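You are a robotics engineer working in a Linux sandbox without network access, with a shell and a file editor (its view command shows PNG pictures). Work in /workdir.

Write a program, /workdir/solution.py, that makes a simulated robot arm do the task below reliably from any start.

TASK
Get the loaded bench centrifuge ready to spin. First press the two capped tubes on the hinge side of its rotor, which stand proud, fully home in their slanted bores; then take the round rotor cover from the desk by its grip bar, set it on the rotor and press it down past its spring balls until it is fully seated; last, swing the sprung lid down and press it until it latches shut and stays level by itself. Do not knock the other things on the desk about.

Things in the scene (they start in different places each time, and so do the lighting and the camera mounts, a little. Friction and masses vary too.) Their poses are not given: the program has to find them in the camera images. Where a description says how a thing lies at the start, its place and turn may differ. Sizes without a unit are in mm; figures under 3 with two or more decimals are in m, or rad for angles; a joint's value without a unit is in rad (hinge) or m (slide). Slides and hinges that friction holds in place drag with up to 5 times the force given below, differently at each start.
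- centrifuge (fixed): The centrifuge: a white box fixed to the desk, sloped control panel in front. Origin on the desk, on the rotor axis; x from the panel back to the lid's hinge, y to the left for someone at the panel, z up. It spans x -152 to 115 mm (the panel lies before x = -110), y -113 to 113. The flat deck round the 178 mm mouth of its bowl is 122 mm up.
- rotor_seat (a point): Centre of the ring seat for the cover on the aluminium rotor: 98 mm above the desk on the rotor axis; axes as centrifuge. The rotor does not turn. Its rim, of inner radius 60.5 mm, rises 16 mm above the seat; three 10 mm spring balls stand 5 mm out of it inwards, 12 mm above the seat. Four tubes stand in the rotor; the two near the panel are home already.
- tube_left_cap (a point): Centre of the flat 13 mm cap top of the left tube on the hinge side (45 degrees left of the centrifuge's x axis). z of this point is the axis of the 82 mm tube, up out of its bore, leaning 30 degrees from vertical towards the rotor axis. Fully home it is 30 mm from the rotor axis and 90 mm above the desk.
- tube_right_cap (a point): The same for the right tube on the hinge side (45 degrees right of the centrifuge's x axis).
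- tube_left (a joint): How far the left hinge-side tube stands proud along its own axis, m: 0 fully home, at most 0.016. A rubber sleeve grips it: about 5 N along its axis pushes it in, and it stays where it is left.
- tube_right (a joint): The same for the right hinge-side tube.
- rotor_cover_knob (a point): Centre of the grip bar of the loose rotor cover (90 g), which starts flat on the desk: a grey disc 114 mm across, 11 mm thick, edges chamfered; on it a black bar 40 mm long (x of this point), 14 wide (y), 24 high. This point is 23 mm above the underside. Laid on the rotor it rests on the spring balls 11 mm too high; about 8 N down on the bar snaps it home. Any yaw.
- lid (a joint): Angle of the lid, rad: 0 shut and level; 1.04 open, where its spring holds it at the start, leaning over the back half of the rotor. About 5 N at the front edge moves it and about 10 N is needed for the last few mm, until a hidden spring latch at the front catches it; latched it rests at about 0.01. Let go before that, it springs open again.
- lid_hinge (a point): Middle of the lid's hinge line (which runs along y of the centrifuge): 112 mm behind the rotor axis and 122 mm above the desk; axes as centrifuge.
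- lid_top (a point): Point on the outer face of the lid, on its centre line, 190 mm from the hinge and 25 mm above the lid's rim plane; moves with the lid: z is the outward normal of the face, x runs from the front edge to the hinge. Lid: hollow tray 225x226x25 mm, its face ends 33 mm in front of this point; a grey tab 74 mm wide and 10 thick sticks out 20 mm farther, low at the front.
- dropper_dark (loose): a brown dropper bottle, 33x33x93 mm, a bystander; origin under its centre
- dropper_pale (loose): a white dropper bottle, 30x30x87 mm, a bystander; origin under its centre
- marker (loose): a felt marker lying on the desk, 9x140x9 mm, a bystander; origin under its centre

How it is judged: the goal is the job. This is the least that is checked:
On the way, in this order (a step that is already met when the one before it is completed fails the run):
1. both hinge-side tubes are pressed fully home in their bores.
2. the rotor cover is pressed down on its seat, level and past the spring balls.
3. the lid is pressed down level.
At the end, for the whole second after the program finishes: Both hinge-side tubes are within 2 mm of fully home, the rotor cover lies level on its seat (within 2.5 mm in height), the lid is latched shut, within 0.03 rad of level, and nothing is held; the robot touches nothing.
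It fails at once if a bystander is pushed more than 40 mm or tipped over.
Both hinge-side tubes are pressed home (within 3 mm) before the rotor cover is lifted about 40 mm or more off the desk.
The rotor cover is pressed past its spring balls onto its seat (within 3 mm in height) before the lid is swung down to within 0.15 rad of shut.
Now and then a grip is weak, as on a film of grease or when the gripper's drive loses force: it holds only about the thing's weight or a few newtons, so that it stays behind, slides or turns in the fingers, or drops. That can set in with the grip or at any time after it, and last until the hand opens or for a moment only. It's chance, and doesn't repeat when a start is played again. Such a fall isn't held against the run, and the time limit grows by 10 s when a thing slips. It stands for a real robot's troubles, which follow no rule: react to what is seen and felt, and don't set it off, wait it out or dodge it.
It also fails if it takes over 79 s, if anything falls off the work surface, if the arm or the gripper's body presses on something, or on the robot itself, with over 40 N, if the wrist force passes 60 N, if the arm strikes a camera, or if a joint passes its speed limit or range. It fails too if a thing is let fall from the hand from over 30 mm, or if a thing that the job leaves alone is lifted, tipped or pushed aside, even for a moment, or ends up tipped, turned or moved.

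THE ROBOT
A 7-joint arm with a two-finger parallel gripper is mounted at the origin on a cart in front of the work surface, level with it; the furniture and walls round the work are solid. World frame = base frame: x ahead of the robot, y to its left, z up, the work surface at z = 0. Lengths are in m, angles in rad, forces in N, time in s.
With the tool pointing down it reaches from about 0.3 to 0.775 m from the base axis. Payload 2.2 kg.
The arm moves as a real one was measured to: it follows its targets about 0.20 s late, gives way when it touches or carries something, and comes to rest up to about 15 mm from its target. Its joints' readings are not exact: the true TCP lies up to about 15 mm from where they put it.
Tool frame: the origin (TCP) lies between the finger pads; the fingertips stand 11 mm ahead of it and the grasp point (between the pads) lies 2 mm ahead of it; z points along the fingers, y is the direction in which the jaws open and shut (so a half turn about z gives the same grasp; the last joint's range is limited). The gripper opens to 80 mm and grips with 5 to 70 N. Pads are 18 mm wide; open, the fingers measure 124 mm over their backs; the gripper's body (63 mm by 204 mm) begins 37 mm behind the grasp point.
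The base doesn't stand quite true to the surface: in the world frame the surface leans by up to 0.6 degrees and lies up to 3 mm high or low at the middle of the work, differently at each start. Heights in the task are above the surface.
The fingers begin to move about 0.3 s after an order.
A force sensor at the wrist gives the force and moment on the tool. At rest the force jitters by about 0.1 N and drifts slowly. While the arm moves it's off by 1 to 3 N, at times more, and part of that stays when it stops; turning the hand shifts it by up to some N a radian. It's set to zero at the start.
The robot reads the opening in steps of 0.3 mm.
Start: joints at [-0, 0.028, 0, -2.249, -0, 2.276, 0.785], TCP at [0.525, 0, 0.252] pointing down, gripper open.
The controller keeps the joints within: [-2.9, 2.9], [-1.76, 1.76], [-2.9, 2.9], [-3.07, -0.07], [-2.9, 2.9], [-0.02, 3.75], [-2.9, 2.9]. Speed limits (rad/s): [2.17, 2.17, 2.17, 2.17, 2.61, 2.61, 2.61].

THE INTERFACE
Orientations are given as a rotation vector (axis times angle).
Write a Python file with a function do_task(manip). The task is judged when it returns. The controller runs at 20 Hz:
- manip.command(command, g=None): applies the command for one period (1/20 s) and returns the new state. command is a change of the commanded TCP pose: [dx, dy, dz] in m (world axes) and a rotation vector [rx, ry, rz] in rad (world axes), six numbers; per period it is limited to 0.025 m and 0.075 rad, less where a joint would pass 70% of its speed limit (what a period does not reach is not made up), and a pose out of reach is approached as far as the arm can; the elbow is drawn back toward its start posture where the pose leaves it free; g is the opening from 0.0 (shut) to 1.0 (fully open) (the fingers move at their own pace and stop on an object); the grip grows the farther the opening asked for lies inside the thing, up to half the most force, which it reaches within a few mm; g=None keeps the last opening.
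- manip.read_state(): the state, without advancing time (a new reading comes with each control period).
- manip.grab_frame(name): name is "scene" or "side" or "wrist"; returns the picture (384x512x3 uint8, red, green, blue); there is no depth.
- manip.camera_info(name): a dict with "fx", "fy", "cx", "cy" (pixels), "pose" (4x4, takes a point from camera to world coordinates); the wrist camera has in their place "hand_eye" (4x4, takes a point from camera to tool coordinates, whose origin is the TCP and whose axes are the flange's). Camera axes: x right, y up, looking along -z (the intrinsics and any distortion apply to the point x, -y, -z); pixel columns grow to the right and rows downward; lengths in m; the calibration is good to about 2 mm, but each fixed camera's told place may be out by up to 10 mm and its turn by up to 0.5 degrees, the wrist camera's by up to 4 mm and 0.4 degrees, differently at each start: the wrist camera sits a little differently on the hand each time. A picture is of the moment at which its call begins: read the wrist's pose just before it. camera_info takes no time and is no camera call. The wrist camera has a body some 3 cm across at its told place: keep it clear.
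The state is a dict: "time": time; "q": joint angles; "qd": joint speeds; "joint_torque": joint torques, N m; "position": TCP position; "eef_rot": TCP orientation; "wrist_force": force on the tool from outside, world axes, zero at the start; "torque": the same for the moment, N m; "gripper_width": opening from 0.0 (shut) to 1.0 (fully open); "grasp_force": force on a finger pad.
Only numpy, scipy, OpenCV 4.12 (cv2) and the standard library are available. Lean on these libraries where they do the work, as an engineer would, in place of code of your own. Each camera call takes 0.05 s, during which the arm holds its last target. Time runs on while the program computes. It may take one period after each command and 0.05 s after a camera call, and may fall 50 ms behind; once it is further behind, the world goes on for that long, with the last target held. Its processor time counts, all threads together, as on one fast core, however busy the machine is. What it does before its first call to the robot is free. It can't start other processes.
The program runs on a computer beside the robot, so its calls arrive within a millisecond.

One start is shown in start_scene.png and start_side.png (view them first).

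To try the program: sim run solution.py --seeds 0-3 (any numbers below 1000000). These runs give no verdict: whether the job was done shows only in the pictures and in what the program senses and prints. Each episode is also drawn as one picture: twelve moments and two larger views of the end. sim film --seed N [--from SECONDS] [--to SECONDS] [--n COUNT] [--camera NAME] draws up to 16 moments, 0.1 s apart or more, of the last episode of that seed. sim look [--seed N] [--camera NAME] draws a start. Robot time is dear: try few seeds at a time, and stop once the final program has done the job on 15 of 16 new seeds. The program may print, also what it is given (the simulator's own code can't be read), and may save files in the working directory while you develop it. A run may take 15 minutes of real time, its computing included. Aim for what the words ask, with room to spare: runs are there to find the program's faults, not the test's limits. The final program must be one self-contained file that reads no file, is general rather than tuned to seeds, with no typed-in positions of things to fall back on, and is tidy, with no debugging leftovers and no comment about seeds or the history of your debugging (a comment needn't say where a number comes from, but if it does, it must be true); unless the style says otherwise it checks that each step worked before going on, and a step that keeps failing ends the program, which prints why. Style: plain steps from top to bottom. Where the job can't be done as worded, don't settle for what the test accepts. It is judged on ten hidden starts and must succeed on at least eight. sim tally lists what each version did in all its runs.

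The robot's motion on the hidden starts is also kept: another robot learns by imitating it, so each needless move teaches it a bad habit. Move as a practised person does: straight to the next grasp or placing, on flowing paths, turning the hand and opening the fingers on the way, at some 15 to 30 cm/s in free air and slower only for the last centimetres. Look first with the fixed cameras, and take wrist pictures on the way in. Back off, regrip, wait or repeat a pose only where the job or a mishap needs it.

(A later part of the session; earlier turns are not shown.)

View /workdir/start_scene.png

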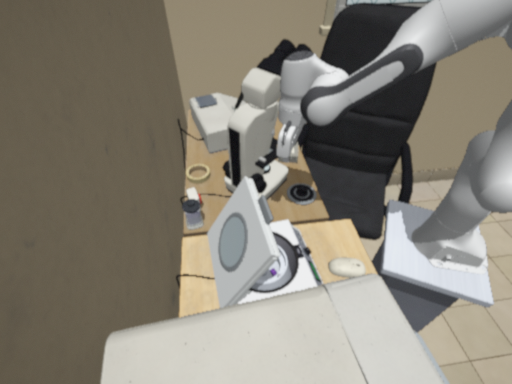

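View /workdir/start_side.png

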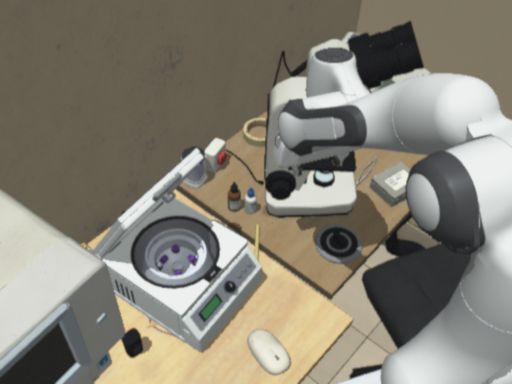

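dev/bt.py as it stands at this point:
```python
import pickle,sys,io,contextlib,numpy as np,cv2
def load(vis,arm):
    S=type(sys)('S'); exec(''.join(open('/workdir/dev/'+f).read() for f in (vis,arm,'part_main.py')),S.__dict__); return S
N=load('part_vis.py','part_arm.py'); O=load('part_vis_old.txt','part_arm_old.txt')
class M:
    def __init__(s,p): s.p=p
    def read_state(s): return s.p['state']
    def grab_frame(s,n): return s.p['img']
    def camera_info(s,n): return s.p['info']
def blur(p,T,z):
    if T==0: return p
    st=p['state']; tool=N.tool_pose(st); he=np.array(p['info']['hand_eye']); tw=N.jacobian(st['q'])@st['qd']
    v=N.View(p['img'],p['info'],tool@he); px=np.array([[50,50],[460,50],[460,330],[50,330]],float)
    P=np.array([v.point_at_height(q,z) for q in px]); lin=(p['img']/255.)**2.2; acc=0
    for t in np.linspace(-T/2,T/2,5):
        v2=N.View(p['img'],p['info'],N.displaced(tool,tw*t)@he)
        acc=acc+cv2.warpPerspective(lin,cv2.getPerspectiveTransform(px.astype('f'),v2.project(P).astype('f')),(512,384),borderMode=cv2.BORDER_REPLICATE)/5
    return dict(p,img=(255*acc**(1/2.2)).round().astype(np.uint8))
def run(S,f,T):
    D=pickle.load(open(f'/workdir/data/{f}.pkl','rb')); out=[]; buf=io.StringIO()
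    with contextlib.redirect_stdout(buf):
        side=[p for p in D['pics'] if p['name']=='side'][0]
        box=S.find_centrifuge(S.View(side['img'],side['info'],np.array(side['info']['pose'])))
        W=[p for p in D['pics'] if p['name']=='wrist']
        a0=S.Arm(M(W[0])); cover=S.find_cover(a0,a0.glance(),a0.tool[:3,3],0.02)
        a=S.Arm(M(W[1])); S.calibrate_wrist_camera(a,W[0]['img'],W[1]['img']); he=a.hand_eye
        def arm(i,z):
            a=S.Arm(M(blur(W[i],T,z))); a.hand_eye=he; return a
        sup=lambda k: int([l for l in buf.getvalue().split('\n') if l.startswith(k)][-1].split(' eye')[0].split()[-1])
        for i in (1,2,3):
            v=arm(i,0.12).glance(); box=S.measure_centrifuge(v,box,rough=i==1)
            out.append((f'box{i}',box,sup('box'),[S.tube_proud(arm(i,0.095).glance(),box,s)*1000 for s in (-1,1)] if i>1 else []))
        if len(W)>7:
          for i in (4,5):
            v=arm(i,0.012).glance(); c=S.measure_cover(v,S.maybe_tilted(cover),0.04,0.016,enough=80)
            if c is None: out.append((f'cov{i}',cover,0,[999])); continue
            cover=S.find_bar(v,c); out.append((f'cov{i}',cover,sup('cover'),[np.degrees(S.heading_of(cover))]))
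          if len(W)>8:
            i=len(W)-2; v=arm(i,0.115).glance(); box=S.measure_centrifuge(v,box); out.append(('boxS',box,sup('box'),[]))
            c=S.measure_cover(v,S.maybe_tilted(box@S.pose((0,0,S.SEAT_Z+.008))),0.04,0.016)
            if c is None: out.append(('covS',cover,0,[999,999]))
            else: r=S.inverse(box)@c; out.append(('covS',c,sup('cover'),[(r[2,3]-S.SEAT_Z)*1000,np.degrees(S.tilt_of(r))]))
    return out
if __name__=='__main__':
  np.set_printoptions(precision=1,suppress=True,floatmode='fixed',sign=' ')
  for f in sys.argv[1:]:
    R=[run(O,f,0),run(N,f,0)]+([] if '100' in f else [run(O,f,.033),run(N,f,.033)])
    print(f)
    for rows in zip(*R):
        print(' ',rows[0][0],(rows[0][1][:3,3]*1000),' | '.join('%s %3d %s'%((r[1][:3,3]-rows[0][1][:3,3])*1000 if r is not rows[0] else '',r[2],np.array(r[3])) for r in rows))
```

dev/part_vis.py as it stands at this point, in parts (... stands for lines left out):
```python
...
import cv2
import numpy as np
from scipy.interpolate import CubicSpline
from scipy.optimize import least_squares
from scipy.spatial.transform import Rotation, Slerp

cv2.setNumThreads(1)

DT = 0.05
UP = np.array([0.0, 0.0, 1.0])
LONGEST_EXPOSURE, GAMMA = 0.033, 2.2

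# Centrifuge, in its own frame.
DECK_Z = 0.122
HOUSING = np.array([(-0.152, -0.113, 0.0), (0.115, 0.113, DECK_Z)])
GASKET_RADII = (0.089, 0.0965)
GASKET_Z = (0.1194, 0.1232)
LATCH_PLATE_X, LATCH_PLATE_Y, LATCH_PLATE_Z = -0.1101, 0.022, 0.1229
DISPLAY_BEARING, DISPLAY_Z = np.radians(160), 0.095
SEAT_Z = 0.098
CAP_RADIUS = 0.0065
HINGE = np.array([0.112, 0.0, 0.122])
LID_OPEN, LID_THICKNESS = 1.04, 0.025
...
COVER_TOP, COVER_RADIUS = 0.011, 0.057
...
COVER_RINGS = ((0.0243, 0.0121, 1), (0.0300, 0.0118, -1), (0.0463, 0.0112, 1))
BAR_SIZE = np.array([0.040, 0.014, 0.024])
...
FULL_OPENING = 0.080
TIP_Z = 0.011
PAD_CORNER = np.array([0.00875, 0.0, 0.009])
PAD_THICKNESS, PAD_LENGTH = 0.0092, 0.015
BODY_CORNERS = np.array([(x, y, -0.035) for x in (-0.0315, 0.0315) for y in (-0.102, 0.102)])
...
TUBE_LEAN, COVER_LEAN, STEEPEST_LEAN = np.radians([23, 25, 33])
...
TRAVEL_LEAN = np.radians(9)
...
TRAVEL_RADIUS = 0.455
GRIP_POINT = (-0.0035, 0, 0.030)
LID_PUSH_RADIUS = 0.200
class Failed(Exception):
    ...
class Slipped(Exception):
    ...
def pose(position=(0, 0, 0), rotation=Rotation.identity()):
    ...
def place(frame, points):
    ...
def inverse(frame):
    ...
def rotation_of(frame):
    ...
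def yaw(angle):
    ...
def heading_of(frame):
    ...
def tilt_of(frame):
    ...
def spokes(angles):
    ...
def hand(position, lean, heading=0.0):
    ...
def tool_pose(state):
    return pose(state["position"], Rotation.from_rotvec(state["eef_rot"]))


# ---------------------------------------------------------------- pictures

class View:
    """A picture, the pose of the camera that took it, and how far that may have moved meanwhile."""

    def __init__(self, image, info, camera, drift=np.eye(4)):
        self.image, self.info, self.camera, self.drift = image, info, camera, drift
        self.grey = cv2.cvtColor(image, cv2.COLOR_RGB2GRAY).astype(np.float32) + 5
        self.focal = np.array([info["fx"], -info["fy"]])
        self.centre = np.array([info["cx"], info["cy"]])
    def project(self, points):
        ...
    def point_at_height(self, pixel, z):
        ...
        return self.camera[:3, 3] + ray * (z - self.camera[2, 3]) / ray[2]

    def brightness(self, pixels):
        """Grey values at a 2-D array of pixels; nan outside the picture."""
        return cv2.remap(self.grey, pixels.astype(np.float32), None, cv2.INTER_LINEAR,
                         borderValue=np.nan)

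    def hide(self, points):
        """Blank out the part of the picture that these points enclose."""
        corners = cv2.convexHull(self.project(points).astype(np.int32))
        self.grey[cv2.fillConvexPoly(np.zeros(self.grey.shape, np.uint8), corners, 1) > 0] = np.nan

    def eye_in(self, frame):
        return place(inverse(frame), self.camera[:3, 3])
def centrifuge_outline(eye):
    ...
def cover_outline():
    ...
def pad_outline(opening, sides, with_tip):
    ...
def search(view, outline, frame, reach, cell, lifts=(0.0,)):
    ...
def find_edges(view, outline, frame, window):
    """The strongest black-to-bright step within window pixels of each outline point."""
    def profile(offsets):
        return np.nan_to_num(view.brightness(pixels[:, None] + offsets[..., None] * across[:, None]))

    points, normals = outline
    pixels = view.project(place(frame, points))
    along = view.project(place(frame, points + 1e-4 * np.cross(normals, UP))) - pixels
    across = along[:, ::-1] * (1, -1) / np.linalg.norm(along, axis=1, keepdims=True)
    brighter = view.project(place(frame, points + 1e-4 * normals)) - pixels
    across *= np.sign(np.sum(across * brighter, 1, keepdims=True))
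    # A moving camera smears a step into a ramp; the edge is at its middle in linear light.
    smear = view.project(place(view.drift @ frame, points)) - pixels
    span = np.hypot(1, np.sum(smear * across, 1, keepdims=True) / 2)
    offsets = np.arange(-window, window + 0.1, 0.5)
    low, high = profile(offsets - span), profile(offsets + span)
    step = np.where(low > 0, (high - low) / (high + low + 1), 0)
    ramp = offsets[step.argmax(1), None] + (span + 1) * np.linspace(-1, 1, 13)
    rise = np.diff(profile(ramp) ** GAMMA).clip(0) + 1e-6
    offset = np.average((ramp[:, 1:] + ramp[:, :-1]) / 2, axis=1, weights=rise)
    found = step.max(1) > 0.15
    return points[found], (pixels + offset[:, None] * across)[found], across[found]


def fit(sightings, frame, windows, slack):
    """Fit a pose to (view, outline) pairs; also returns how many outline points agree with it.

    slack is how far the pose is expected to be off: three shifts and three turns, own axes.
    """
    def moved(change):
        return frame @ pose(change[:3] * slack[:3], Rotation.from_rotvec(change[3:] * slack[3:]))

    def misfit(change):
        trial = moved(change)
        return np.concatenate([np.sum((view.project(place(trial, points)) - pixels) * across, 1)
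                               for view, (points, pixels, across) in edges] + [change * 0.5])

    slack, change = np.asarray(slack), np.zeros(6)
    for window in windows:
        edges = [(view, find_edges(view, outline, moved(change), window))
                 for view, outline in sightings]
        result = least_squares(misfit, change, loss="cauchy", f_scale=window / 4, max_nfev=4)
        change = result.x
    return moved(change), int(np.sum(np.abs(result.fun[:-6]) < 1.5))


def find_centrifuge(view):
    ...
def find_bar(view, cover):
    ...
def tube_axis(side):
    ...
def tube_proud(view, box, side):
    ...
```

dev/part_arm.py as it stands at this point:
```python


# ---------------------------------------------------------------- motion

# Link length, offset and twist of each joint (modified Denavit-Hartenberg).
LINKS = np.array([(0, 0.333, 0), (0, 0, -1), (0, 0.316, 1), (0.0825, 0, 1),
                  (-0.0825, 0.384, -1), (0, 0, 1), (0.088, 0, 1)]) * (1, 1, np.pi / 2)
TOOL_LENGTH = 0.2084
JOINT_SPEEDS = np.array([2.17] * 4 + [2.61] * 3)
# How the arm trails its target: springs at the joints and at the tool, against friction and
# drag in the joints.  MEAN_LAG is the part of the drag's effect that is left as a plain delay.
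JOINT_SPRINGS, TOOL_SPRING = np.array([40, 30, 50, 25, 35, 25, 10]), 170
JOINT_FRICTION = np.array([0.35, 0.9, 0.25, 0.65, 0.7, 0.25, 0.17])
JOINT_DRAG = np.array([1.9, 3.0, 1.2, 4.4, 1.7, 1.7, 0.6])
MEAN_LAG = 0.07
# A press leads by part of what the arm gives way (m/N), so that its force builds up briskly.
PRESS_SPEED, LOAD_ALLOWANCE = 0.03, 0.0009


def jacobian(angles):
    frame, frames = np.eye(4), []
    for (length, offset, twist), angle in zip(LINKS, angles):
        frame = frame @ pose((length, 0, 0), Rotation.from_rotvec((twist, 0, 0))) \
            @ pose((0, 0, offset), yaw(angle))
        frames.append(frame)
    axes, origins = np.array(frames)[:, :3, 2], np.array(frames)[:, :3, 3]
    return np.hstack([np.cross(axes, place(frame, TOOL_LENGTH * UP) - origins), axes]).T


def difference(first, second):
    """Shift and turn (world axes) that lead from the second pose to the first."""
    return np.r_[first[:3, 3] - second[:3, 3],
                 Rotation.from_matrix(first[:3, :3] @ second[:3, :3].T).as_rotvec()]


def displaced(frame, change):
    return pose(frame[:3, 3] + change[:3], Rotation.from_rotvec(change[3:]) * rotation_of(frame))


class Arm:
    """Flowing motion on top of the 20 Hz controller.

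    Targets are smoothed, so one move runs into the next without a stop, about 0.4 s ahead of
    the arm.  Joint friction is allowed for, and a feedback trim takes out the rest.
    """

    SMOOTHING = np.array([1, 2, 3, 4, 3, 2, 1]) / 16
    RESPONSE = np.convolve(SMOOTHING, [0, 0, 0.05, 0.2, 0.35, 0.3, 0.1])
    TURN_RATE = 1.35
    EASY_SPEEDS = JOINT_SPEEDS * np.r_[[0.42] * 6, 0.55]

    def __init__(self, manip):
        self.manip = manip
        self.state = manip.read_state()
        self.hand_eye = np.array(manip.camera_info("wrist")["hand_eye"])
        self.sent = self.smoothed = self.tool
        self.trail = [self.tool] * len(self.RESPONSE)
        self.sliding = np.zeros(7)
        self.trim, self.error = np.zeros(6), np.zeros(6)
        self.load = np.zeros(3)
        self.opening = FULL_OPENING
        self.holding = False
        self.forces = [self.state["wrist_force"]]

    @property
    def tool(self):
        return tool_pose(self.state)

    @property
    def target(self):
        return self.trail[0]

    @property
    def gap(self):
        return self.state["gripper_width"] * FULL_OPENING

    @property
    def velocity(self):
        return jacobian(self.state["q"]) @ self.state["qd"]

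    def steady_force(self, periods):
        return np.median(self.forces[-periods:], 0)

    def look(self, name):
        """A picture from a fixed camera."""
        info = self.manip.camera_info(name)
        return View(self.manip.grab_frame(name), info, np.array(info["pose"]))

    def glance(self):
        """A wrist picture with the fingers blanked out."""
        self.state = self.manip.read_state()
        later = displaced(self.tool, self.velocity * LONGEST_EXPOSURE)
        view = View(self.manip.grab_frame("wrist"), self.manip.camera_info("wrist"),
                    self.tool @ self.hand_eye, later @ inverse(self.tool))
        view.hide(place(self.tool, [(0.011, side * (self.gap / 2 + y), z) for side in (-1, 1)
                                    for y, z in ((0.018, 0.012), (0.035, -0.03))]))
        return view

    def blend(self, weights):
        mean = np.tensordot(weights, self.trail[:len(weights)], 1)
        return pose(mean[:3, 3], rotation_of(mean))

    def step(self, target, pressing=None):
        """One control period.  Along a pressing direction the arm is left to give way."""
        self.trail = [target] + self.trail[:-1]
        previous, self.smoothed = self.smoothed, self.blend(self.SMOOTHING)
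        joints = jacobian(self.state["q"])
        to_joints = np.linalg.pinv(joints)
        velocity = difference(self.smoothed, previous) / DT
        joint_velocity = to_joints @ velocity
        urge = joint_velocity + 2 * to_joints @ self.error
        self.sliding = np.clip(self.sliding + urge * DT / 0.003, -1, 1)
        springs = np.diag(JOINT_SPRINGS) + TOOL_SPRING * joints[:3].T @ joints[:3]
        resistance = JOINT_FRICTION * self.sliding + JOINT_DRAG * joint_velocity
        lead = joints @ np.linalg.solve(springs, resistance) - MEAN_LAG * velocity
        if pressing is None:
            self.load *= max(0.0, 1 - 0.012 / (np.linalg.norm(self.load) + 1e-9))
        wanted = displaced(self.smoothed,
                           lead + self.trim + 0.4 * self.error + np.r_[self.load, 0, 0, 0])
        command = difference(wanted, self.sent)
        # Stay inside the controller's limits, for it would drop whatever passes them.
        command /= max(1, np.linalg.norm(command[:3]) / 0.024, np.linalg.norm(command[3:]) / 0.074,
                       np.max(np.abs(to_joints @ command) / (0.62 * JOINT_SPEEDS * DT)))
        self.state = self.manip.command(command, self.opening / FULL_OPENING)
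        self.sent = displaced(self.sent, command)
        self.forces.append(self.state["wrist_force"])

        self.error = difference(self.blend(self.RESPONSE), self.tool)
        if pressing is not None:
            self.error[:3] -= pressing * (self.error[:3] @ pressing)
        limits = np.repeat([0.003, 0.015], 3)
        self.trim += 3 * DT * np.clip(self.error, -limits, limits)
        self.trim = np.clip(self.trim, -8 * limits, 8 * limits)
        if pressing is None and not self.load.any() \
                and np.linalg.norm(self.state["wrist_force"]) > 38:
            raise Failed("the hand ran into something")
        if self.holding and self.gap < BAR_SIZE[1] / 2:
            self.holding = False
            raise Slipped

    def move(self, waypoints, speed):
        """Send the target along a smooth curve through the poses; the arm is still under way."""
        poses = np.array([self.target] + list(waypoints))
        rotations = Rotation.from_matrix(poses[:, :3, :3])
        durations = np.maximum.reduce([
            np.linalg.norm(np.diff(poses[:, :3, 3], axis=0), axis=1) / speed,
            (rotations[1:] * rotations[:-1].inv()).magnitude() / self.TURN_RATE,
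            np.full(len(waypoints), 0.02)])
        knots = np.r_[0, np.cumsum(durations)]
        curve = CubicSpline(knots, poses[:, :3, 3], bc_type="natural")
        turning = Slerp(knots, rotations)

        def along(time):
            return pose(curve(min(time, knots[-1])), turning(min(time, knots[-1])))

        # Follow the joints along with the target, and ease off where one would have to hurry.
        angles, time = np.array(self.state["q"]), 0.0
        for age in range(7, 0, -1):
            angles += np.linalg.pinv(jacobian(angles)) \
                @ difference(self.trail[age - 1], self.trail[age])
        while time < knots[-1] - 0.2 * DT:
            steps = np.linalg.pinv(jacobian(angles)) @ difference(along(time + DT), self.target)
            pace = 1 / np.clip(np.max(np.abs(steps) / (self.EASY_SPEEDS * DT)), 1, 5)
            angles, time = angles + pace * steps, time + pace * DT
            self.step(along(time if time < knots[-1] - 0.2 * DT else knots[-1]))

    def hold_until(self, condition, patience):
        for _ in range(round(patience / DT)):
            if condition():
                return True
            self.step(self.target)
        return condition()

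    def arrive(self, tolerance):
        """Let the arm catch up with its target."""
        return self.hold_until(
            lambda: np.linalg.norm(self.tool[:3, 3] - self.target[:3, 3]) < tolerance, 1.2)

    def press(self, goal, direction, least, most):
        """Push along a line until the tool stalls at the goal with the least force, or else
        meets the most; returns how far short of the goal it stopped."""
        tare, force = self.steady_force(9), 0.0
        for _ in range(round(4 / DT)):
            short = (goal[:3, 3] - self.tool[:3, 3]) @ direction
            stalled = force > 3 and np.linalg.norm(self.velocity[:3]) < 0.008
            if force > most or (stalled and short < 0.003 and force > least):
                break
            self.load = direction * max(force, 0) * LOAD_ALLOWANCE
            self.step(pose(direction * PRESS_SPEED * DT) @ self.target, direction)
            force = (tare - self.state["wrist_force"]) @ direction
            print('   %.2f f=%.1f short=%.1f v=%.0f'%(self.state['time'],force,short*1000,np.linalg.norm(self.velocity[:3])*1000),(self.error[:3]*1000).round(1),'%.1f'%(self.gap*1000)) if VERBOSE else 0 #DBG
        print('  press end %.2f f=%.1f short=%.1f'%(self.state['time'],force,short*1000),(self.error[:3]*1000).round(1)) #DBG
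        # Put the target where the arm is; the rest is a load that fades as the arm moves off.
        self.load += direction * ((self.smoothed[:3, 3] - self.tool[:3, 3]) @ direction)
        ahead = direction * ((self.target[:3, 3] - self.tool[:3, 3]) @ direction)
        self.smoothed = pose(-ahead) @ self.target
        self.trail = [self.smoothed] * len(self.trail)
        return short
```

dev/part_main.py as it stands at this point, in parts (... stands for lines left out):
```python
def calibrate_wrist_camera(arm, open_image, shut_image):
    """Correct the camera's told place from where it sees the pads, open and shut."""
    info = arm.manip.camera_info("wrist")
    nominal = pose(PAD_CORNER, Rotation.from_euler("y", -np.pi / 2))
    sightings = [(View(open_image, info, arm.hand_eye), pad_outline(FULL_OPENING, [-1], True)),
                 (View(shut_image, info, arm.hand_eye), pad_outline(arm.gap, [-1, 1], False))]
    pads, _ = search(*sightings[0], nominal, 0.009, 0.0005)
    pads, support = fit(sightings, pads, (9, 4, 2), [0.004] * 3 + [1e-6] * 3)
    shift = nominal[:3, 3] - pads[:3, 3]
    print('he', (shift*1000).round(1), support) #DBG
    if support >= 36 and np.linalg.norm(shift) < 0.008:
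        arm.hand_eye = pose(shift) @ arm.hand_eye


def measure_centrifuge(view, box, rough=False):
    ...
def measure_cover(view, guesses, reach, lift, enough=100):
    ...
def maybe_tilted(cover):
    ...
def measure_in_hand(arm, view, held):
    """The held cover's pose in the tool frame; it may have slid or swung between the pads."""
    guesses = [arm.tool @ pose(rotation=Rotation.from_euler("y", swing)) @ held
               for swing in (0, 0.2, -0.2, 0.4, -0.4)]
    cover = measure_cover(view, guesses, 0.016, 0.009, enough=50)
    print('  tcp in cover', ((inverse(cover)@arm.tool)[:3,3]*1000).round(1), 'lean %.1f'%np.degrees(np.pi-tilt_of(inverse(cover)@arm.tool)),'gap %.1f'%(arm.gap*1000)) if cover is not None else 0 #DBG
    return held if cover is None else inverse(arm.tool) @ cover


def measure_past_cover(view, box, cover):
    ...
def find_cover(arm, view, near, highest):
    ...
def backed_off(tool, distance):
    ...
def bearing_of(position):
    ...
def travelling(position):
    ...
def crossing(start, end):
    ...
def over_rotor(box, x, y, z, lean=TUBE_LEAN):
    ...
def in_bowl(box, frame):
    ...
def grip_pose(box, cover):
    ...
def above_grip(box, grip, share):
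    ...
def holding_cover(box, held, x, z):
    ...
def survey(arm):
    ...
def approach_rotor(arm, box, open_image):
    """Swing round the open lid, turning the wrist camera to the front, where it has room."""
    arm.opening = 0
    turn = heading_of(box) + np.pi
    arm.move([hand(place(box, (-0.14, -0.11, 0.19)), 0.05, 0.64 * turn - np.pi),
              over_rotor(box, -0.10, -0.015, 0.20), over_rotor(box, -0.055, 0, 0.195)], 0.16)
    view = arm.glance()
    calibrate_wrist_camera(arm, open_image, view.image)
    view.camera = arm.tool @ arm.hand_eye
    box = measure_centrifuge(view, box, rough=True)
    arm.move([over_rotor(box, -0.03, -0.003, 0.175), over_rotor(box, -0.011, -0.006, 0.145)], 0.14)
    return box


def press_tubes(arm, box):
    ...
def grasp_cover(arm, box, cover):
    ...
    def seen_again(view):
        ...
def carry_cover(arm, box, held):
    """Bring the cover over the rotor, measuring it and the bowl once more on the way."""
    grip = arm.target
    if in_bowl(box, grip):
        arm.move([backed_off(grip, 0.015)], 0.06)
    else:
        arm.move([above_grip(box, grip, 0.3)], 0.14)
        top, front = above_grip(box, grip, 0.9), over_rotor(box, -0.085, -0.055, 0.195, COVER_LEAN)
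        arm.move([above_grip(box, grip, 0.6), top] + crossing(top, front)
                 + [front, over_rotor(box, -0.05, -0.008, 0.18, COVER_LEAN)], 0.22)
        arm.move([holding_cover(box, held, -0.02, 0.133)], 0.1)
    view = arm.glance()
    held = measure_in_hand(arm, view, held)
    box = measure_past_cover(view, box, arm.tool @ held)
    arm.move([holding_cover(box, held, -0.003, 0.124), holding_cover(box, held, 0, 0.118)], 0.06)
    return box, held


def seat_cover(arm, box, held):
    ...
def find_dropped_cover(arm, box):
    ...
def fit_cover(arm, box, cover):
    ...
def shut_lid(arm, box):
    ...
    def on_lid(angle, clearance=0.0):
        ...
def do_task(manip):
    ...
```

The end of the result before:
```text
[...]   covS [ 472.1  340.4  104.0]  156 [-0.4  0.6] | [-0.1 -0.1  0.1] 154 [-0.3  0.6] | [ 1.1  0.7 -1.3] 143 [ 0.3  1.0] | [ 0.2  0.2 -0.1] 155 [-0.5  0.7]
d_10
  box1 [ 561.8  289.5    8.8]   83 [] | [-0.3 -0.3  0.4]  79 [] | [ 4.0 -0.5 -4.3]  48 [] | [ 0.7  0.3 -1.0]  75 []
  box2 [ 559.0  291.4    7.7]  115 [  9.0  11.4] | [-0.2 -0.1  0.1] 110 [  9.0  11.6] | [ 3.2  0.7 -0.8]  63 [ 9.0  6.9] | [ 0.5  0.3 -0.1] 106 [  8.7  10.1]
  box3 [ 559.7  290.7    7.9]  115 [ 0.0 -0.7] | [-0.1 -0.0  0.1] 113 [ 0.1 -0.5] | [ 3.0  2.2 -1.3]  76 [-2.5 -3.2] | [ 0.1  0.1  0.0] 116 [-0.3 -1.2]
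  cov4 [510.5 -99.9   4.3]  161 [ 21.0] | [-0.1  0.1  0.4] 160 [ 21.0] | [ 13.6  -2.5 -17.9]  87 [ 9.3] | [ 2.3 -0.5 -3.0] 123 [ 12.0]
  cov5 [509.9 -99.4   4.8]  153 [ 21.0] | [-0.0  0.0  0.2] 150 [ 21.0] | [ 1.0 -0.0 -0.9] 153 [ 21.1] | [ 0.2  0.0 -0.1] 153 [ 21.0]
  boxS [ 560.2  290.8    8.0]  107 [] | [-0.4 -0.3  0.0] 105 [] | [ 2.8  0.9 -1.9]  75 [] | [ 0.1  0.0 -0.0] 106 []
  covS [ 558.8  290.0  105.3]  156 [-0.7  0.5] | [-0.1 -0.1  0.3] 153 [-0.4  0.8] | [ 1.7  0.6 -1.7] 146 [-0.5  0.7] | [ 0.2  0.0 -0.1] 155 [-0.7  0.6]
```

```bash
cd /workdir/dev && cat > ex.py <<'E'
from bt import *
def spread(view,outline,frame):
    S=N
    points,pixels,across=S.find_edges(view,outline,frame,2)
    P=S.place(frame,points)
    smear=np.abs(np.sum((view.project(S.place(view.drift,P))-view.project(P))*across,1))
    ramp=(smear[:,None]/2+2)*np.linspace(-1,1,25)
    pr=np.nan_to_num(view.brightness(pixels[:,None]+ramp[...,None]*across[:,None]))**2.2
    level=(pr-pr[:,:1])/(pr[:,-1:]-pr[:,:1]+1e-6)
    width=np.mean((level>.1)&(level<.9),1)*(smear+4)
    k=smear>=np.median(smear)
    return np.median(smear[k]),np.median(width[k]),np.median(width[smear<np.percentile(smear,15)])
for f in sys.argv[1:]:
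    D=pickle.load(open(f'/workdir/data/{f}.pkl','rb'));W=[p for p in D['pics'] if p['name']=='wrist']
    for S in (O,N):
        a=S.Arm(M(W[1])); S.calibrate_wrist_camera(a,W[0]['img'],W[1]['img'])
    R=run(N,f,0); idx=dict(box1=1,box2=2,box3=3,cov4=4,cov5=5,boxS=len(W)-2,covS=len(W)-2); s=f
    for n,fr,_,_ in R:
        b=N.Arm(M(W[idx[n]])); b.hand_eye=a.hand_eye; v=b.glance()
        s+=' | %s %.1f %.1f %.1f'%(n,*spread(v,N.centrifuge_outline(v.eye_in(fr)) if n[0]=='b' else N.cover_outline(),fr))
    print(s)
E
python3 ex.py t_100 e_2 sE_3 sB_4 sF_5 sD_6 d_1 d_10 c_0
```

```text
he [2.8 0.6 1.7] 48
he [2.7 0.6 1.8] 48
t_100 | box1 10.6 7.4 2.2 | box2 9.7 5.5 1.6 | box3 13.2 8.6 1.7
he [ 3.1 -0.3  1.3] 48
he [ 0.1 -1.5  5. ] 23
e_2 | box1 10.8 3.0 1.5 | box2 8.5 2.5 1.4 | box3 12.3 3.1 1.6 | cov4 2.6 1.6 1.5 | cov5 1.3 1.5 1.5 | boxS 10.6 2.4 1.6 | covS 5.0 1.8 1.5
he [-0.  -0.2  3. ] 48
he [-0.1 -0.2  3. ] 48
sE_3 | box1 11.4 1.6 1.4 | box2 9.4 1.5 1.5 | box3 11.8 1.7 1.4 | cov4 6.6 1.5 1.6 | cov5 1.5 1.5 1.6
he [-0.3 -0.  -1.6] 47
he [-0.4  0.  -1.6] 47
sB_4 | box1 9.3 1.3 1.4 | box2 10.9 1.6 1.5 | box3 11.6 1.4 1.5 | cov4 8.0 1.4 1.7 | cov5 2.7 1.5 1.6 | boxS 9.3 1.4 1.5 | covS 4.3 1.6 1.6
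he [-2.3 -0.9 -0.6] 48
he [-2.4 -0.9 -0.6] 48
sF_5 | box1 10.6 1.5 1.4 | box2 7.2 1.5 1.4 | box3 12.0 1.8 1.6 | cov4 3.8 1.5 1.6 | cov5 1.1 1.5 1.4 | boxS 6.5 1.3 1.4 | covS 1.8 1.6 1.6
he [ 0.2 -1.2  4.3] 48
he [ 0.1 -1.2  4.3] 48
sD_6 | box1 11.6 1.9 1.4 | box2 11.1 1.4 1.6 | box3 12.5 1.7 1.5 | cov4 8.4 1.5 1.6 | cov5 3.6 1.7 1.5 | boxS 7.4 1.3 1.2 | covS 2.5 1.5 1.5
he [1.8 2.7 2.1] 48
he [1.7 2.7 2.2] 48
d_1 | box1 11.4 1.4 1.5 | box2 10.9 1.6 1.4 | box3 11.9 1.7 1.5 | cov4 10.5 1.3 1.7 | cov5 2.5 1.6 1.6 | boxS 7.9 1.5 1.4 | covS 3.4 1.5 1.5
he [ 2.8  2.4 -0.4] 48
he [ 2.7  2.5 -0.3] 48
d_10 | box1 12.0 1.3 1.5 | box2 13.3 1.4 1.4 | box3 11.6 1.4 1.5 | cov4 9.5 1.5 1.6 | cov5 1.9 1.6 1.8 | boxS 7.5 1.5 1.6 | covS 3.3 1.6 1.5
he [ 2.3 -1.4  2.8] 48
he [ 2.2 -1.4  2.8] 48
c_0 | box1 11.0 1.4 1.5 | box2 8.5 1.5 1.5 | box3 12.3 1.4 1.5 | cov4 9.2 1.5 1.7 | cov5 3.7 1.6 1.5 | boxS 10.1 1.6 1.4 | covS 4.7 1.4 1.5
```

```bash
cd /workdir/dev && cat > he.py <<'E'
from bt import *
S=N; ims=[]
for f in sys.argv[1:]:
    D=pickle.load(open(f'/workdir/data/{f}.pkl','rb'));W=[p for p in D['pics'] if p['name']=='wrist']
    arm=S.Arm(M(W[1])); info=W[1]['info']
    nominal = S.pose(S.PAD_CORNER, S.Rotation.from_euler("y", -np.pi / 2))
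    sg = [(S.View(W[0]['img'], info, arm.hand_eye), S.pad_outline(S.FULL_OPENING, [-1], True)),(S.View(W[1]['img'], info, arm.hand_eye), S.pad_outline(arm.gap, [-1, 1], False))]
    p0,ct=S.search(*sg[0], nominal, 0.009, 0.0005)
    p1,sup=S.fit(sg, p0, (9, 4, 2), [0.004] * 3 + [1e-6] * 3)
    print(f,((nominal-p0)[:3,3]*1000).round(1),ct,((nominal-p1)[:3,3]*1000).round(1),sup)
    row=[]
    for v,o in sg:
        im=cv2.resize(v.image[224:,:,::-1],None,fx=2,fy=2,interpolation=cv2.INTER_CUBIC)
        for fr,c in ((p0,(255,0,0)),(p1,(0,0,255))):
            for p in v.project(S.place(fr,o[0])): cv2.circle(im,tuple(((p-[0,224]+.5)*2-.5).round().astype(int)),2,c,-1)
        row.append(im)
    ims.append(np.hstack(row))
cv2.imwrite('/workdir/pics/ov.png',np.vstack(ims))
E
python3 he.py e_2 t_100 sD_6 d_1
```

View /workdir/pics/ov.png

```text
e_2 [ 0.  -2.   5.5] 1.28016197681427 [ 0.1 -1.5  5. ] 23
t_100 [ 0.  -0.5  5.5] 0.8651418685913086 [2.7 0.6 1.8] 48
sD_6 [ 0.  -1.   4.5] 1.2461491823196411 [ 0.1 -1.2  4.3] 48
d_1 [0.  2.  4.5] 1.0204893350601196 [1.7 2.7 2.2] 48
```

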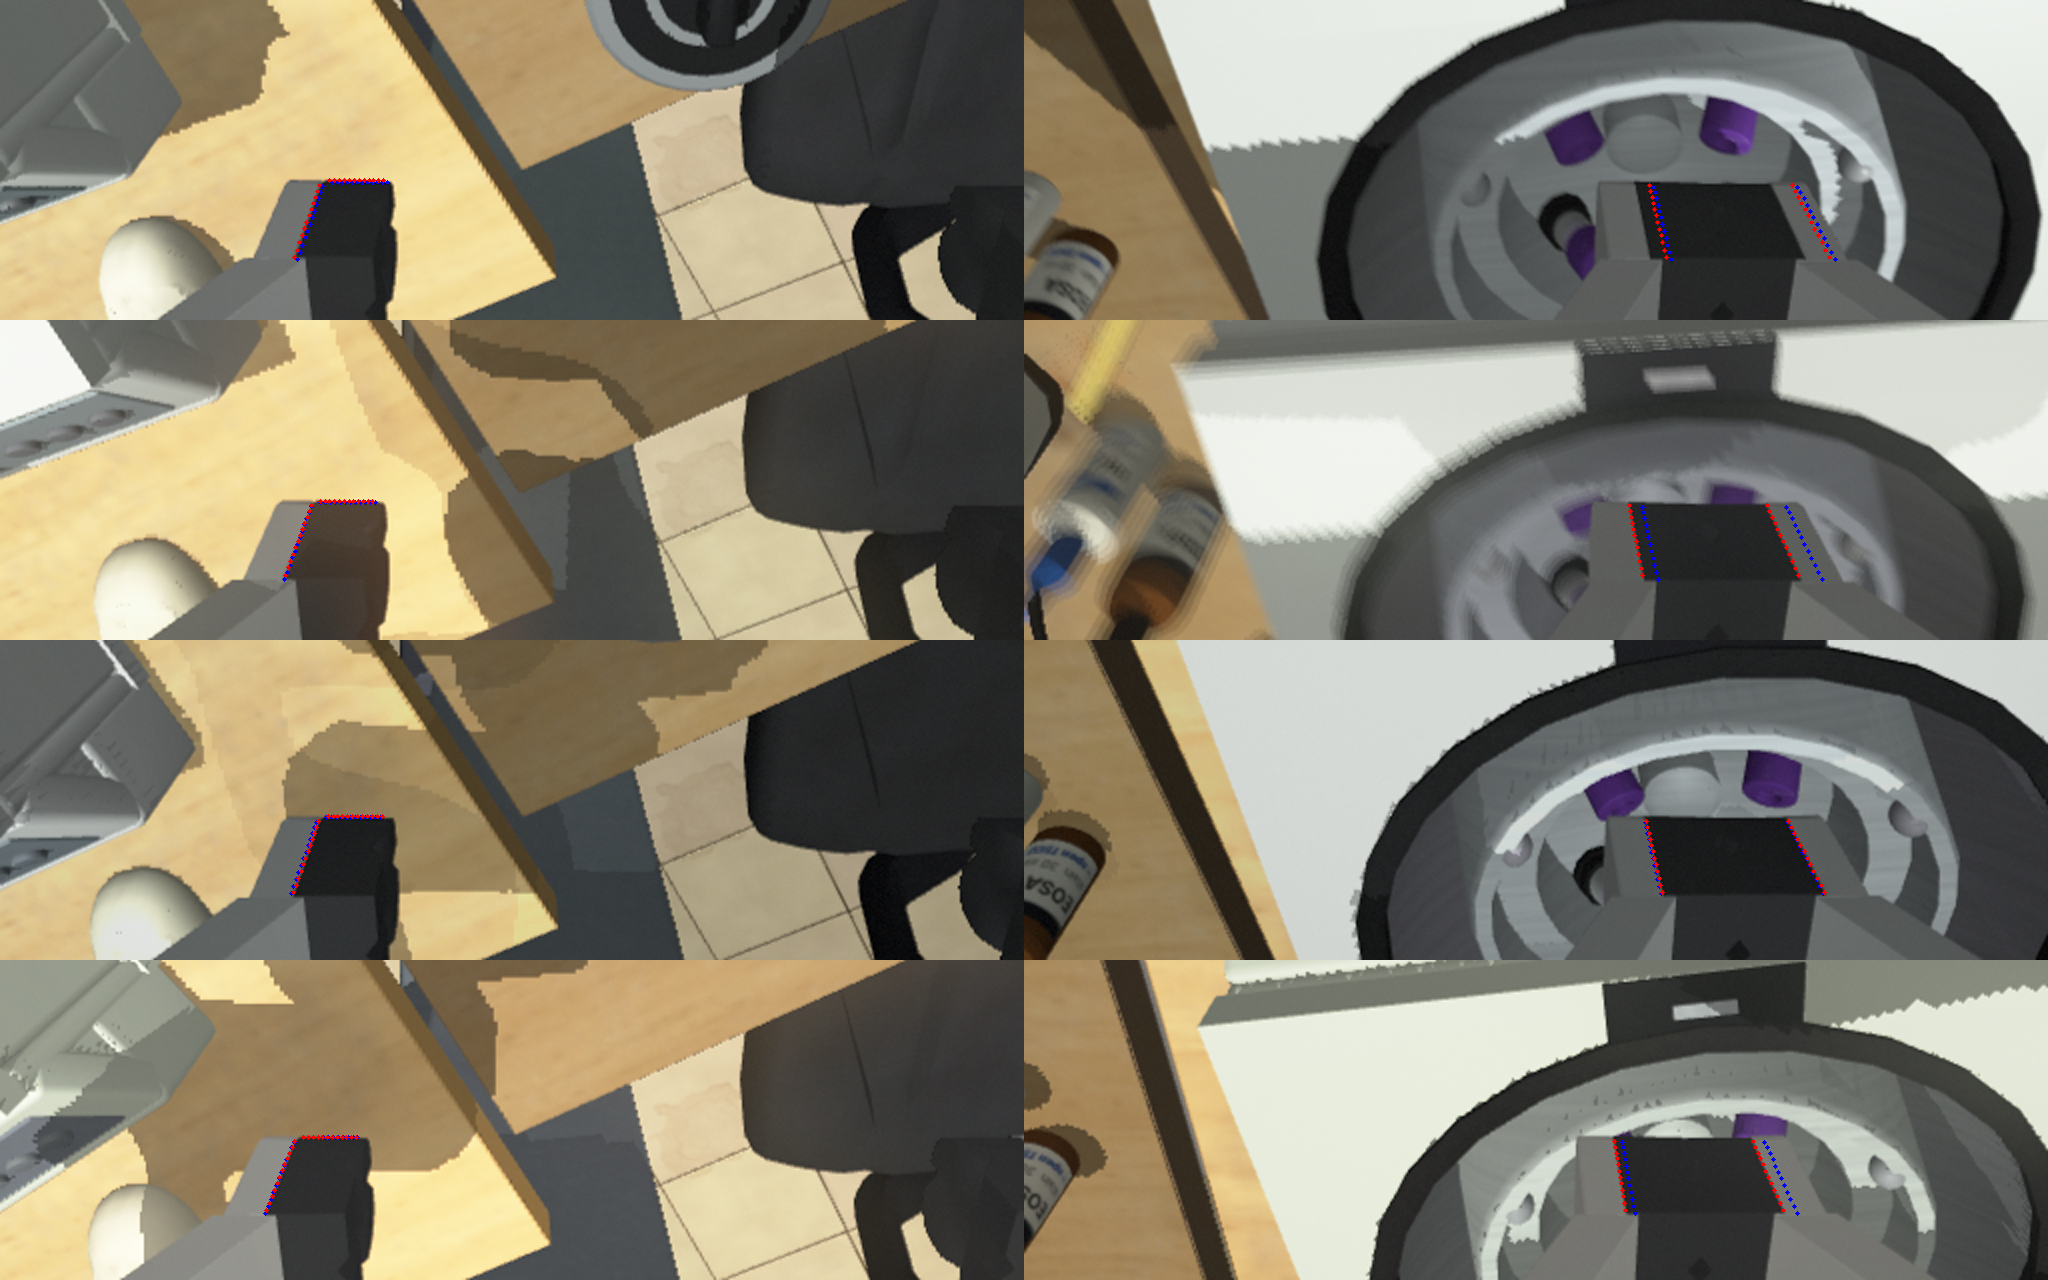

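```bash
cd /workdir/dev && python3 - <<'E'
v=open('part_vis.py').read()
v=v.replace('''    """A picture, the pose of the camera that took it, and how far that may have moved meanwhile."""
''','''    """A picture, the pose of the camera that took it, and its drift during the exposure."""
''')
v=v.replace('''    def hide(self, points):
''','''    def profiles(self, pixels, across, offsets):
        """Grey values along a line through each pixel; 0 outside the picture."""
        return np.nan_to_num(self.brightness(pixels[:, None] + offsets[..., None] * across[:, None]))

    def smear(self, points, across):
        """How many pixels each point moved in its direction during the exposure."""
        moved = self.project(place(self.drift, points)) - self.project(points)
        return np.abs(np.sum(moved * across, 1, keepdims=True))

    def hide(self, points):
''')
v=v.replace('''    def profile(offsets):
        return np.nan_to_num(view.brightness(pixels[:, None] + offsets[..., None] * across[:, None]))

''','')
v=v.replace('''    smear = view.project(place(view.drift @ frame, points)) - pixels
    span = np.hypot(1, np.sum(smear * across, 1, keepdims=True) / 2)
''','''    span = np.hypot(1, view.smear(place(frame, points), across) / 2)
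''')
v=v.replace('''    low, high = profile(offsets - span), profile(offsets + span)
''','''    low, high = (view.profiles(pixels, across, offsets + side * span) for side in (-1, 1))
''')
v=v.replace("np.diff(profile(ramp) ** GAMMA)","np.diff(view.profiles(pixels, across, ramp) ** GAMMA)")
v=v.replace('''def fit(sightings''','''def smear_seen(view, outline, frame):
    """The length of the edges' ramps, as a share of what the view's drift leads one to expect."""
    points, pixels, across = find_edges(view, outline, frame, 2)
    smear = view.smear(place(frame, points), across)
    light = view.profiles(pixels, across, (smear / 2 + 2) * np.linspace(-1, 1, 25)) ** GAMMA
    level = (light - light[:, :1]) / (light[:, -1:] - light[:, :1] + 1e-6)
    rising = np.mean(np.abs(level - 0.5) < 0.4, 1, keepdims=True) * (smear + 4)
    ramps = np.sqrt((rising ** 2 - LENS_BLUR ** 2).clip(0)) / 0.8
    clear = smear >= np.median(smear)
    return np.median(ramps[clear] / (smear[clear] + 0.1))


def fit(sightings''')
v=v.replace('''LONGEST_EXPOSURE, GAMMA = 0.033, 2.2
''','''
# Wrist camera: exposure in dim light (s), width of a still edge (pixels), tone curve.
LONG_EXPOSURE, LENS_BLUR, GAMMA = 0.035, 1.5, 2.2
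''')
open('part_vis.py','w').write(v)
a=open('part_arm.py').read()
i=a.index('    def glance(self):'); j=a.index('    def blend(')
a=a[:i]+'''    def glance(self):
        """A wrist picture, placed at the middle of its exposure, with the fingers blanked out."""
        self.state = self.manip.read_state()
        drift = self.velocity * self.exposure
        tool = displaced(self.tool, -drift / 2)
        view = View(self.manip.grab_frame("wrist"), self.manip.camera_info("wrist"),
                    tool @ self.hand_eye, displaced(tool, drift) @ inverse(tool))
        view.hide(place(tool, [(0.011, side * (self.gap / 2 + y), z) for side in (-1, 1)
                               for y, z in ((0.018, 0.012), (0.035, -0.03))]))
        return view

'''+a[j:]
a=a.replace('''["hand_eye"])
''','''["hand_eye"])
        self.exposure = LONG_EXPOSURE
''')
open('part_arm.py','w').write(a)
m=open('part_main.py').read()
m=m.replace('''    pads, _ = search(*sightings[0], nominal, 0.009, 0.0005)
    pads, support = fit(sightings, pads, (9, 4, 2), [0.004] * 3 + [1e-6] * 3)
''','''    guesses = [search(*sightings[0], nominal, 0.009, 0.0005, [depth])[0]
               for depth in (-0.003, 0, 0.003)]
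    pads, support = max((fit(sightings, guess, (9, 4, 2), [0.004] * 3 + [1e-6] * 3)
                         for guess in guesses), key=lambda result: result[1])
''')
m=m.replace('''    box = measure_centrifuge(view, box, rough=True)
''','''    box = measure_centrifuge(view, box, rough=True)
    arm.exposure *= smear_seen(view, centrifuge_outline(view.eye_in(box)), box)
    print('exposure', arm.exposure) #DBG
''')
m=m.replace('''    guesses = [arm.tool @ pose(rotation=Rotation.from_euler("y", swing)) @ held
''','''    tool = view.camera @ inverse(arm.hand_eye)
    guesses = [tool @ pose(rotation=Rotation.from_euler("y", swing)) @ held
''')
m=m.replace("return held if cover is None else inverse(arm.tool) @ cover","return held if cover is None else inverse(tool) @ cover")
m=m.replace("(inverse(cover)@arm.tool)","(inverse(cover)@tool)").replace("tilt_of(inverse(cover)@arm.tool)","tilt_of(inverse(cover)@tool)")
m=m.replace("measure_past_cover(view, box, arm.tool @ held)","measure_past_cover(view, box, view.camera @ inverse(arm.hand_eye) @ held)")
open('part_main.py','w').write(m)

b=open('bt.py').read()
b=b.replace("np.linspace(-T/2,T/2,5)","np.linspace(-T,0,5)")
b=b.replace("a.hand_eye=he; return a","a.hand_eye=he; a.exposure=EX[0]; return a").replace("        def arm(i,z):","        EX=[0.035]\n        def arm(i,z):")
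b=b.replace("            out.append((f'box{i}'","            if i==1 and S is N: EX[0]*=S.smear_seen(v,S.centrifuge_outline(v.eye_in(box)),box)\n            out.append((f'box{i}'").replace("if i>1 else []","if i>1 else [EX[0]*1000]")
b=b.replace("([] if '100' in f else [run(O,f,.033),run(N,f,.033)])","([] if '100' in f else [run(N,f,.033),run(N,f,.045)])")
b=b.replace("for f in (vis,arm,'part_main.py')),S.__dict__)","for f in (vis,arm,'part_main.py')),S.__dict__)")
open('bt.py','w').write(b)
E
python3 bt.py t_100 e_2 sE_3 sB_4 sF_5 sD_6 d_1 d_10
```

```text
t_100
  box1 [ 545.0  303.5    4.6]   48 [ 35.0] | [-5.1 -4.1  1.7]  71 [ 27.5]
  box2 [ 541.5  304.4    4.6]   79 [ 11.2  12.6] | [-3.1 -1.0  1.0] 109 [ 11.6  14.1]
  box3 [ 539.3  302.5    6.0]   72 [-2.9 -0.9] | [ 0.3  0.4 -0.6]  99 [-1.2  0.7]
e_2
  box1 [ 490.7  350.4    6.4]   88 [ 35.0] | [-2.3 -3.6  0.1]  87 [ 10.2] | [ 0.2 -0.0  0.2]  88 [ 36.9] | [ 1.8  0.8 -1.0]  75 [ 39.4]
  box2 [ 488.4  352.4    5.5]   99 [ 12.3  11.4] | [-1.8 -0.7  0.8] 102 [ 12.3  11.9] | [-0.8 -0.1  0.6]  99 [ 12.1  10.0] | [-0.1 -0.1  0.6]  80 [ 11.8  10.1]
  box3 [ 487.3  351.2    6.5]  104 [-0.2  0.0] | [ 0.4  0.2 -0.1] 109 [-0.1  0.3] | [ 0.1  0.1 -0.1] 106 [-0.7 -0.6] | [-0.3 -0.1  0.2]  90 [-0.6 -2.0]
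  cov4 [466.0 -67.0  -0.3]  169 [ 0.0] | [-0.5  0.1  1.2] 169 [ 0.0] | [-0.4  0.0  0.7] 169 [ 0.0] | [-0.1 -0.1 -0.1] 169 [ 0.0]
  cov5 [464.9 -67.2   0.8]  168 [ 0.0] | [-0.5 -0.0  0.7] 168 [ 0.0] | [-0.4  0.0  0.6] 168 [ 0.0] | [-0.2  0.1  0.3] 168 [ 0.0]
  boxS [ 488.0  351.9    6.6]  105 [] | [ 0.0 -0.2 -0.2] 106 [] | [-0.1 -0.4 -0.4]  98 [] | [-0.8 -0.2  0.3]  86 []
  covS [ 485.9  349.3  104.1]  160 [-0.4  0.5] | [ 0.3 -0.2 -0.2] 161 [-0.4  0.7] | [ 0.1 -0.1 -0.0] 159 [-0.1  0.7] | [ 0.4  0.3 -0.3] 150 [-1.1  1.1]
sE_3
  box1 [ 518.9  315.9    3.8]   83 [ 35.0] | [-1.6 -4.1 -0.6]  78 [ 0.0] | [-0.1 -0.1 -0.7]  77 [ 37.6] | [ 2.3  4.3  0.2]  61 [ 40.1]
  box2 [ 516.3  318.2    3.0]  105 [ 10.7   8.9] | [-0.3 -0.2  0.2] 105 [ 10.7   9.1] | [-0.4 -0.0  0.1] 106 [ 10.4   6.8] | [ 1.4  1.1 -0.3]  92 [ 10.1   4.1]
  box3 [ 516.4  317.7    3.1]  105 [-0.0  0.2] | [-0.2 -0.2  0.1] 104 [-0.0  0.4] | [ 0.3  0.3 -0.3] 100 [-0.9 -0.0] | [ 0.2  0.4 -0.1]  80 [-0.8 -1.5]
  cov4 [468.4 -27.8  -1.8]  169 [-9.0] | [ 0.0  0.0  0.2] 169 [-9.0] | [ 0.2  0.3 -0.0] 172 [-6.0] | [ 2.0 -0.4 -3.8] 142 [-6.0]
  cov5 [467.5 -27.6  -1.0]  164 [-9.0] | [ 0.0 -0.0  0.2] 163 [-9.0] | [-0.0 -0.0  0.3] 164 [-9.0] | [ 0.4  0.1 -0.3] 163 [-9.0]
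sB_4
  box1 [ 523.0  304.6    9.8]   75 [ 35.0] | [-2.0 -3.8 -0.0]  72 [ 0.0] | [-0.7 -0.1 -1.6]  65 [ 38.2] | [-0.3  1.0 -4.0]  58 [ 39.3]
  box2 [ 520.9  306.8    8.5]  105 [ 10.6  12.1] | [ 0.1 -0.2 -0.0] 105 [ 11.0  12.0] | [-0.8 -0.2  0.2] 102 [  9.9  11.1] | [ 0.8  0.4 -0.1]  88 [  9.9  10.1]
  box3 [ 521.3  306.1    8.6]  111 [ 0.2  0.6] | [-0.1 -0.1  0.1] 111 [ 0.3  0.6] | [ 0.4  0.4 -0.4] 103 [-0.2  0.3] | [-0.1  0.0  0.0]  84 [-0.6 -0.5]
  cov4 [ 522.4    3.4    6.9]  152 [ 18.0] | [-0.1  0.0  0.3] 153 [ 18.0] | [-0.4  0.5  0.6] 146 [ 9.0] | [ 4.2 -0.3 -5.2] 109 [ 9.1]
  cov5 [ 521.4    3.6    7.5]  144 [-30.0] | [ 0.0  0.0  0.2] 141 [-30.0] | [-0.2  0.1  0.5] 143 [-27.0] | [ 0.5 -0.0 -0.3] 145 [-27.0]
  boxS [ 521.7  306.3    8.7]  106 [] | [-0.3 -0.2  0.1] 104 [] | [ 0.5 -0.0 -0.7] 103 [] | [ 0.7  0.1 -0.5]  93 []
  covS [ 520.0  305.3  106.1]  153 [-0.6  0.8] | [ 0.0  0.0  0.1] 153 [-0.6  1.1] | [ 0.5  0.1 -0.4] 154 [-0.3  0.9] | [ 0.3  0.2 -0.1] 153 [-0.3  0.9]
sF_5
  box1 [ 498.3  350.1    7.2]   84 [ 35.0] | [-2.1 -3.9 -0.4]  77 [ 0.0] | [-1.3 -1.3 -1.9]  75 [ 37.5] | [ 1.0  0.1 -3.7]  58 [ 39.3]
  box2 [ 494.9  352.3    6.4]   82 [ 10.4   8.0] | [ 0.0 -0.1 -0.1]  75 [ 11.2   7.4] | [-0.4 -0.1  0.2]  82 [ 10.1   8.1] | [ 0.7  0.3 -0.2]  73 [ 10.1   8.1]
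  box3 [ 495.8  351.6    6.5]  105 [ 0.3 -0.9] | [-0.1 -0.2  0.1] 105 [ 0.5 -0.7] | [ 0.3  0.3 -0.3]  98 [ 0.2 -1.5] | [-0.0  0.2 -0.0]  74 [ 0.4 -2.4]
  cov4 [465.1 -86.8  -0.5]  169 [ 12.0] | [ 0.0 -0.0  0.3] 168 [ 6.0] | [-0.0  0.0  0.4] 170 [ 6.0] | [ 0.6 -0.4 -1.3] 164 [ 6.0]
  cov5 [464.0 -86.9   0.4]  168 [ 3.0] | [ 0.1 -0.0  0.1] 166 [ 3.0] | [ 0.0 -0.0  0.2] 166 [ 3.0] | [ 0.2 -0.0 -0.1] 167 [ 3.0]
  boxS [ 496.0  351.7    6.4]  105 [] | [-0.4 -0.2  0.1] 105 [] | [ 0.3  0.3 -0.6] 102 [] | [-0.1  0.0 -0.1]  90 []
  covS [ 494.5  349.5  103.7]  143 [-0.7  0.7] | [ 0.0  0.0  0.3] 142 [-0.6  1.2] | [ 0.4  0.3 -0.2] 140 [-0.3  1.0] | [-0.1 -0.1  0.3] 141 [-0.3  0.8]
sD_6
  box1 [ 480.3  344.9   10.2]   72 [ 35.0] | [-1.2 -2.5  1.4]  64 [ 4.1] | [-0.5 -0.3 -0.4]  68 [ 37.1] | [ 0.6 -1.1 -4.3]  62 [ 38.5]
  box2 [ 477.3  346.5    8.9]   98 [ 11.8  14.3] | [-0.4  0.0  0.0]  94 [ 12.2  14.1] | [-0.7 -0.2  0.2]  97 [ 11.2  12.3] | [ 0.6 -2.3 -1.1]  58 [ 12.0  13.2]
  box3 [ 477.6  346.3    9.1]  103 [-0.0  0.3] | [ 0.2  0.1 -0.1] 102 [ 0.1  0.4] | [ 0.3  0.3 -0.4]  97 [-0.8 -0.1] | [-0.4 -0.2 -0.0]  88 [-1.2 -0.4]
  cov4 [514.3 -41.5   5.4]  168 [-24.0] | [-0.3  0.4  0.6] 168 [-24.0] | [-0.3  0.5  0.5] 157 [-18.0] | [ 4.3 -0.7 -5.5] 115 [-15.0]
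  cov5 [513.3 -41.5   6.5]  152 [-24.0] | [-0.2  0.1  0.5] 152 [-24.0] | [-0.2  0.0  0.5] 154 [-24.0] | [ 1.1 -0.3 -0.9] 153 [-24.0]
  boxS [ 477.9  346.7    9.0]  108 [] | [-0.0 -0.1 -0.2] 106 [] | [ 0.2 -0.1 -0.7] 103 [] | [-0.1 -0.2 -0.2] 103 []
  covS [ 476.7  345.1  106.4]  154 [-0.6  0.6] | [ 0.2  0.1 -0.2] 154 [-0.6  0.9] | [ 0.4  0.2 -0.4] 153 [-0.3  0.8] | [ 0.2  0.1 -0.0] 154 [-0.4  1.0]
d_1
  box1 [ 475.8  340.1    7.7]   77 [ 35.0] | [ 0.0 -5.8 -0.1]  68 [ 0.0] | [-0.3  0.7 -0.8]  65 [ 37.4] | [ 0.7  4.2 -6.6]  51 [ 40.5]
  box2 [ 472.7  341.9    6.3]  116 [ 10.8  10.2] | [-0.0 -0.1  0.0] 116 [ 10.8  10.2] | [-0.5 -0.2  0.2] 111 [ 10.1   8.8] | [ 0.8  0.6 -0.0]  95 [ 9.5  7.9]
  box3 [ 473.0  341.5    6.3]  114 [-0.1  0.5] | [-0.0 -0.1  0.0] 112 [ 0.0  0.5] | [ 0.5  0.6 -0.5] 106 [-0.8 -0.1] | [-0.0  0.1 -0.2] 103 [-1.1 -0.3]
  cov4 [529.6 -17.4   3.7]  153 [ 18.0] | [-0.2 -0.0  0.6] 151 [ 18.0] | [ 0.9  0.1 -1.7] 112 [ 6.0] | [ 6.5 -0.9 -8.5]  89 [ 3.2]
  cov5 [528.3 -17.1   4.6]  144 [-36.0] | [ 0.0  0.0  0.2] 142 [-30.0] | [-0.2  0.0  0.5] 140 [-24.0] | [ 0.5  0.0 -0.3] 146 [-23.8]
  boxS [ 473.6  341.7    6.4]  103 [] | [-0.1 -0.1  0.0] 103 [] | [ 0.5  0.3 -0.8] 102 [] | [ 0.2  0.1 -0.3]  96 []
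  covS [ 472.1  340.4  104.0]  156 [-0.4  0.6] | [-0.0 -0.0  0.1] 156 [-0.3  0.6] | [ 0.4  0.3 -0.5] 155 [-0.1  0.6] | [ 0.1  0.1  0.1] 154 [-0.1  0.7]
d_10
  box1 [ 561.8  289.5    8.8]   83 [ 35.0] | [-1.9 -4.1 -0.4]  76 [ 0.0] | [ 0.1 -0.2 -0.8]  79 [ 37.9] | [ 2.0  1.8 -3.1]  63 [ 39.3]
  box2 [ 559.0  291.4    7.7]  115 [  9.0  11.4] | [-0.0  0.0 -0.1] 107 [  9.6  11.1] | [-0.6  0.2  0.2] 113 [  8.9  10.3] | [ 0.3 -0.2  0.2]  87 [  8.0  11.0]
  box3 [ 559.7  290.7    7.9]  115 [ 0.0 -0.7] | [-0.1 -0.0  0.1] 114 [ 0.1 -0.6] | [ 0.5  0.5 -0.5] 111 [-0.4 -1.1] | [-0.3 -0.1  0.0]  85 [-0.8 -1.0]
  cov4 [510.5 -99.9   4.3]  161 [ 21.0] | [-0.1  0.0  0.3] 161 [ 21.0] | [ 0.8  0.2 -0.9] 125 [ 12.0] | [ 6.4 -2.3 -9.0] 101 [ 17.7]
  cov5 [509.9 -99.4   4.8]  153 [ 21.0] | [ 0.0  0.0  0.2] 152 [ 21.0] | [-0.2  0.1  0.4] 152 [ 21.0] | [ 0.8  0.1 -0.5] 152 [ 23.7]
  boxS [ 560.2  290.8    8.0]  107 [] | [-0.3 -0.2  0.1] 107 [] | [ 0.3  0.1 -0.7] 108 [] | [ 0.0 -0.2 -0.3] 100 []
  covS [ 558.8  290.0  105.3]  156 [-0.7  0.5] | [-0.2 -0.1  0.3] 156 [-0.4  0.7] | [ 0.4  0.1 -0.4] 155 [-0.3  0.6] | [-0.1 -0.0  0.2] 155 [-0.2  0.5]
```

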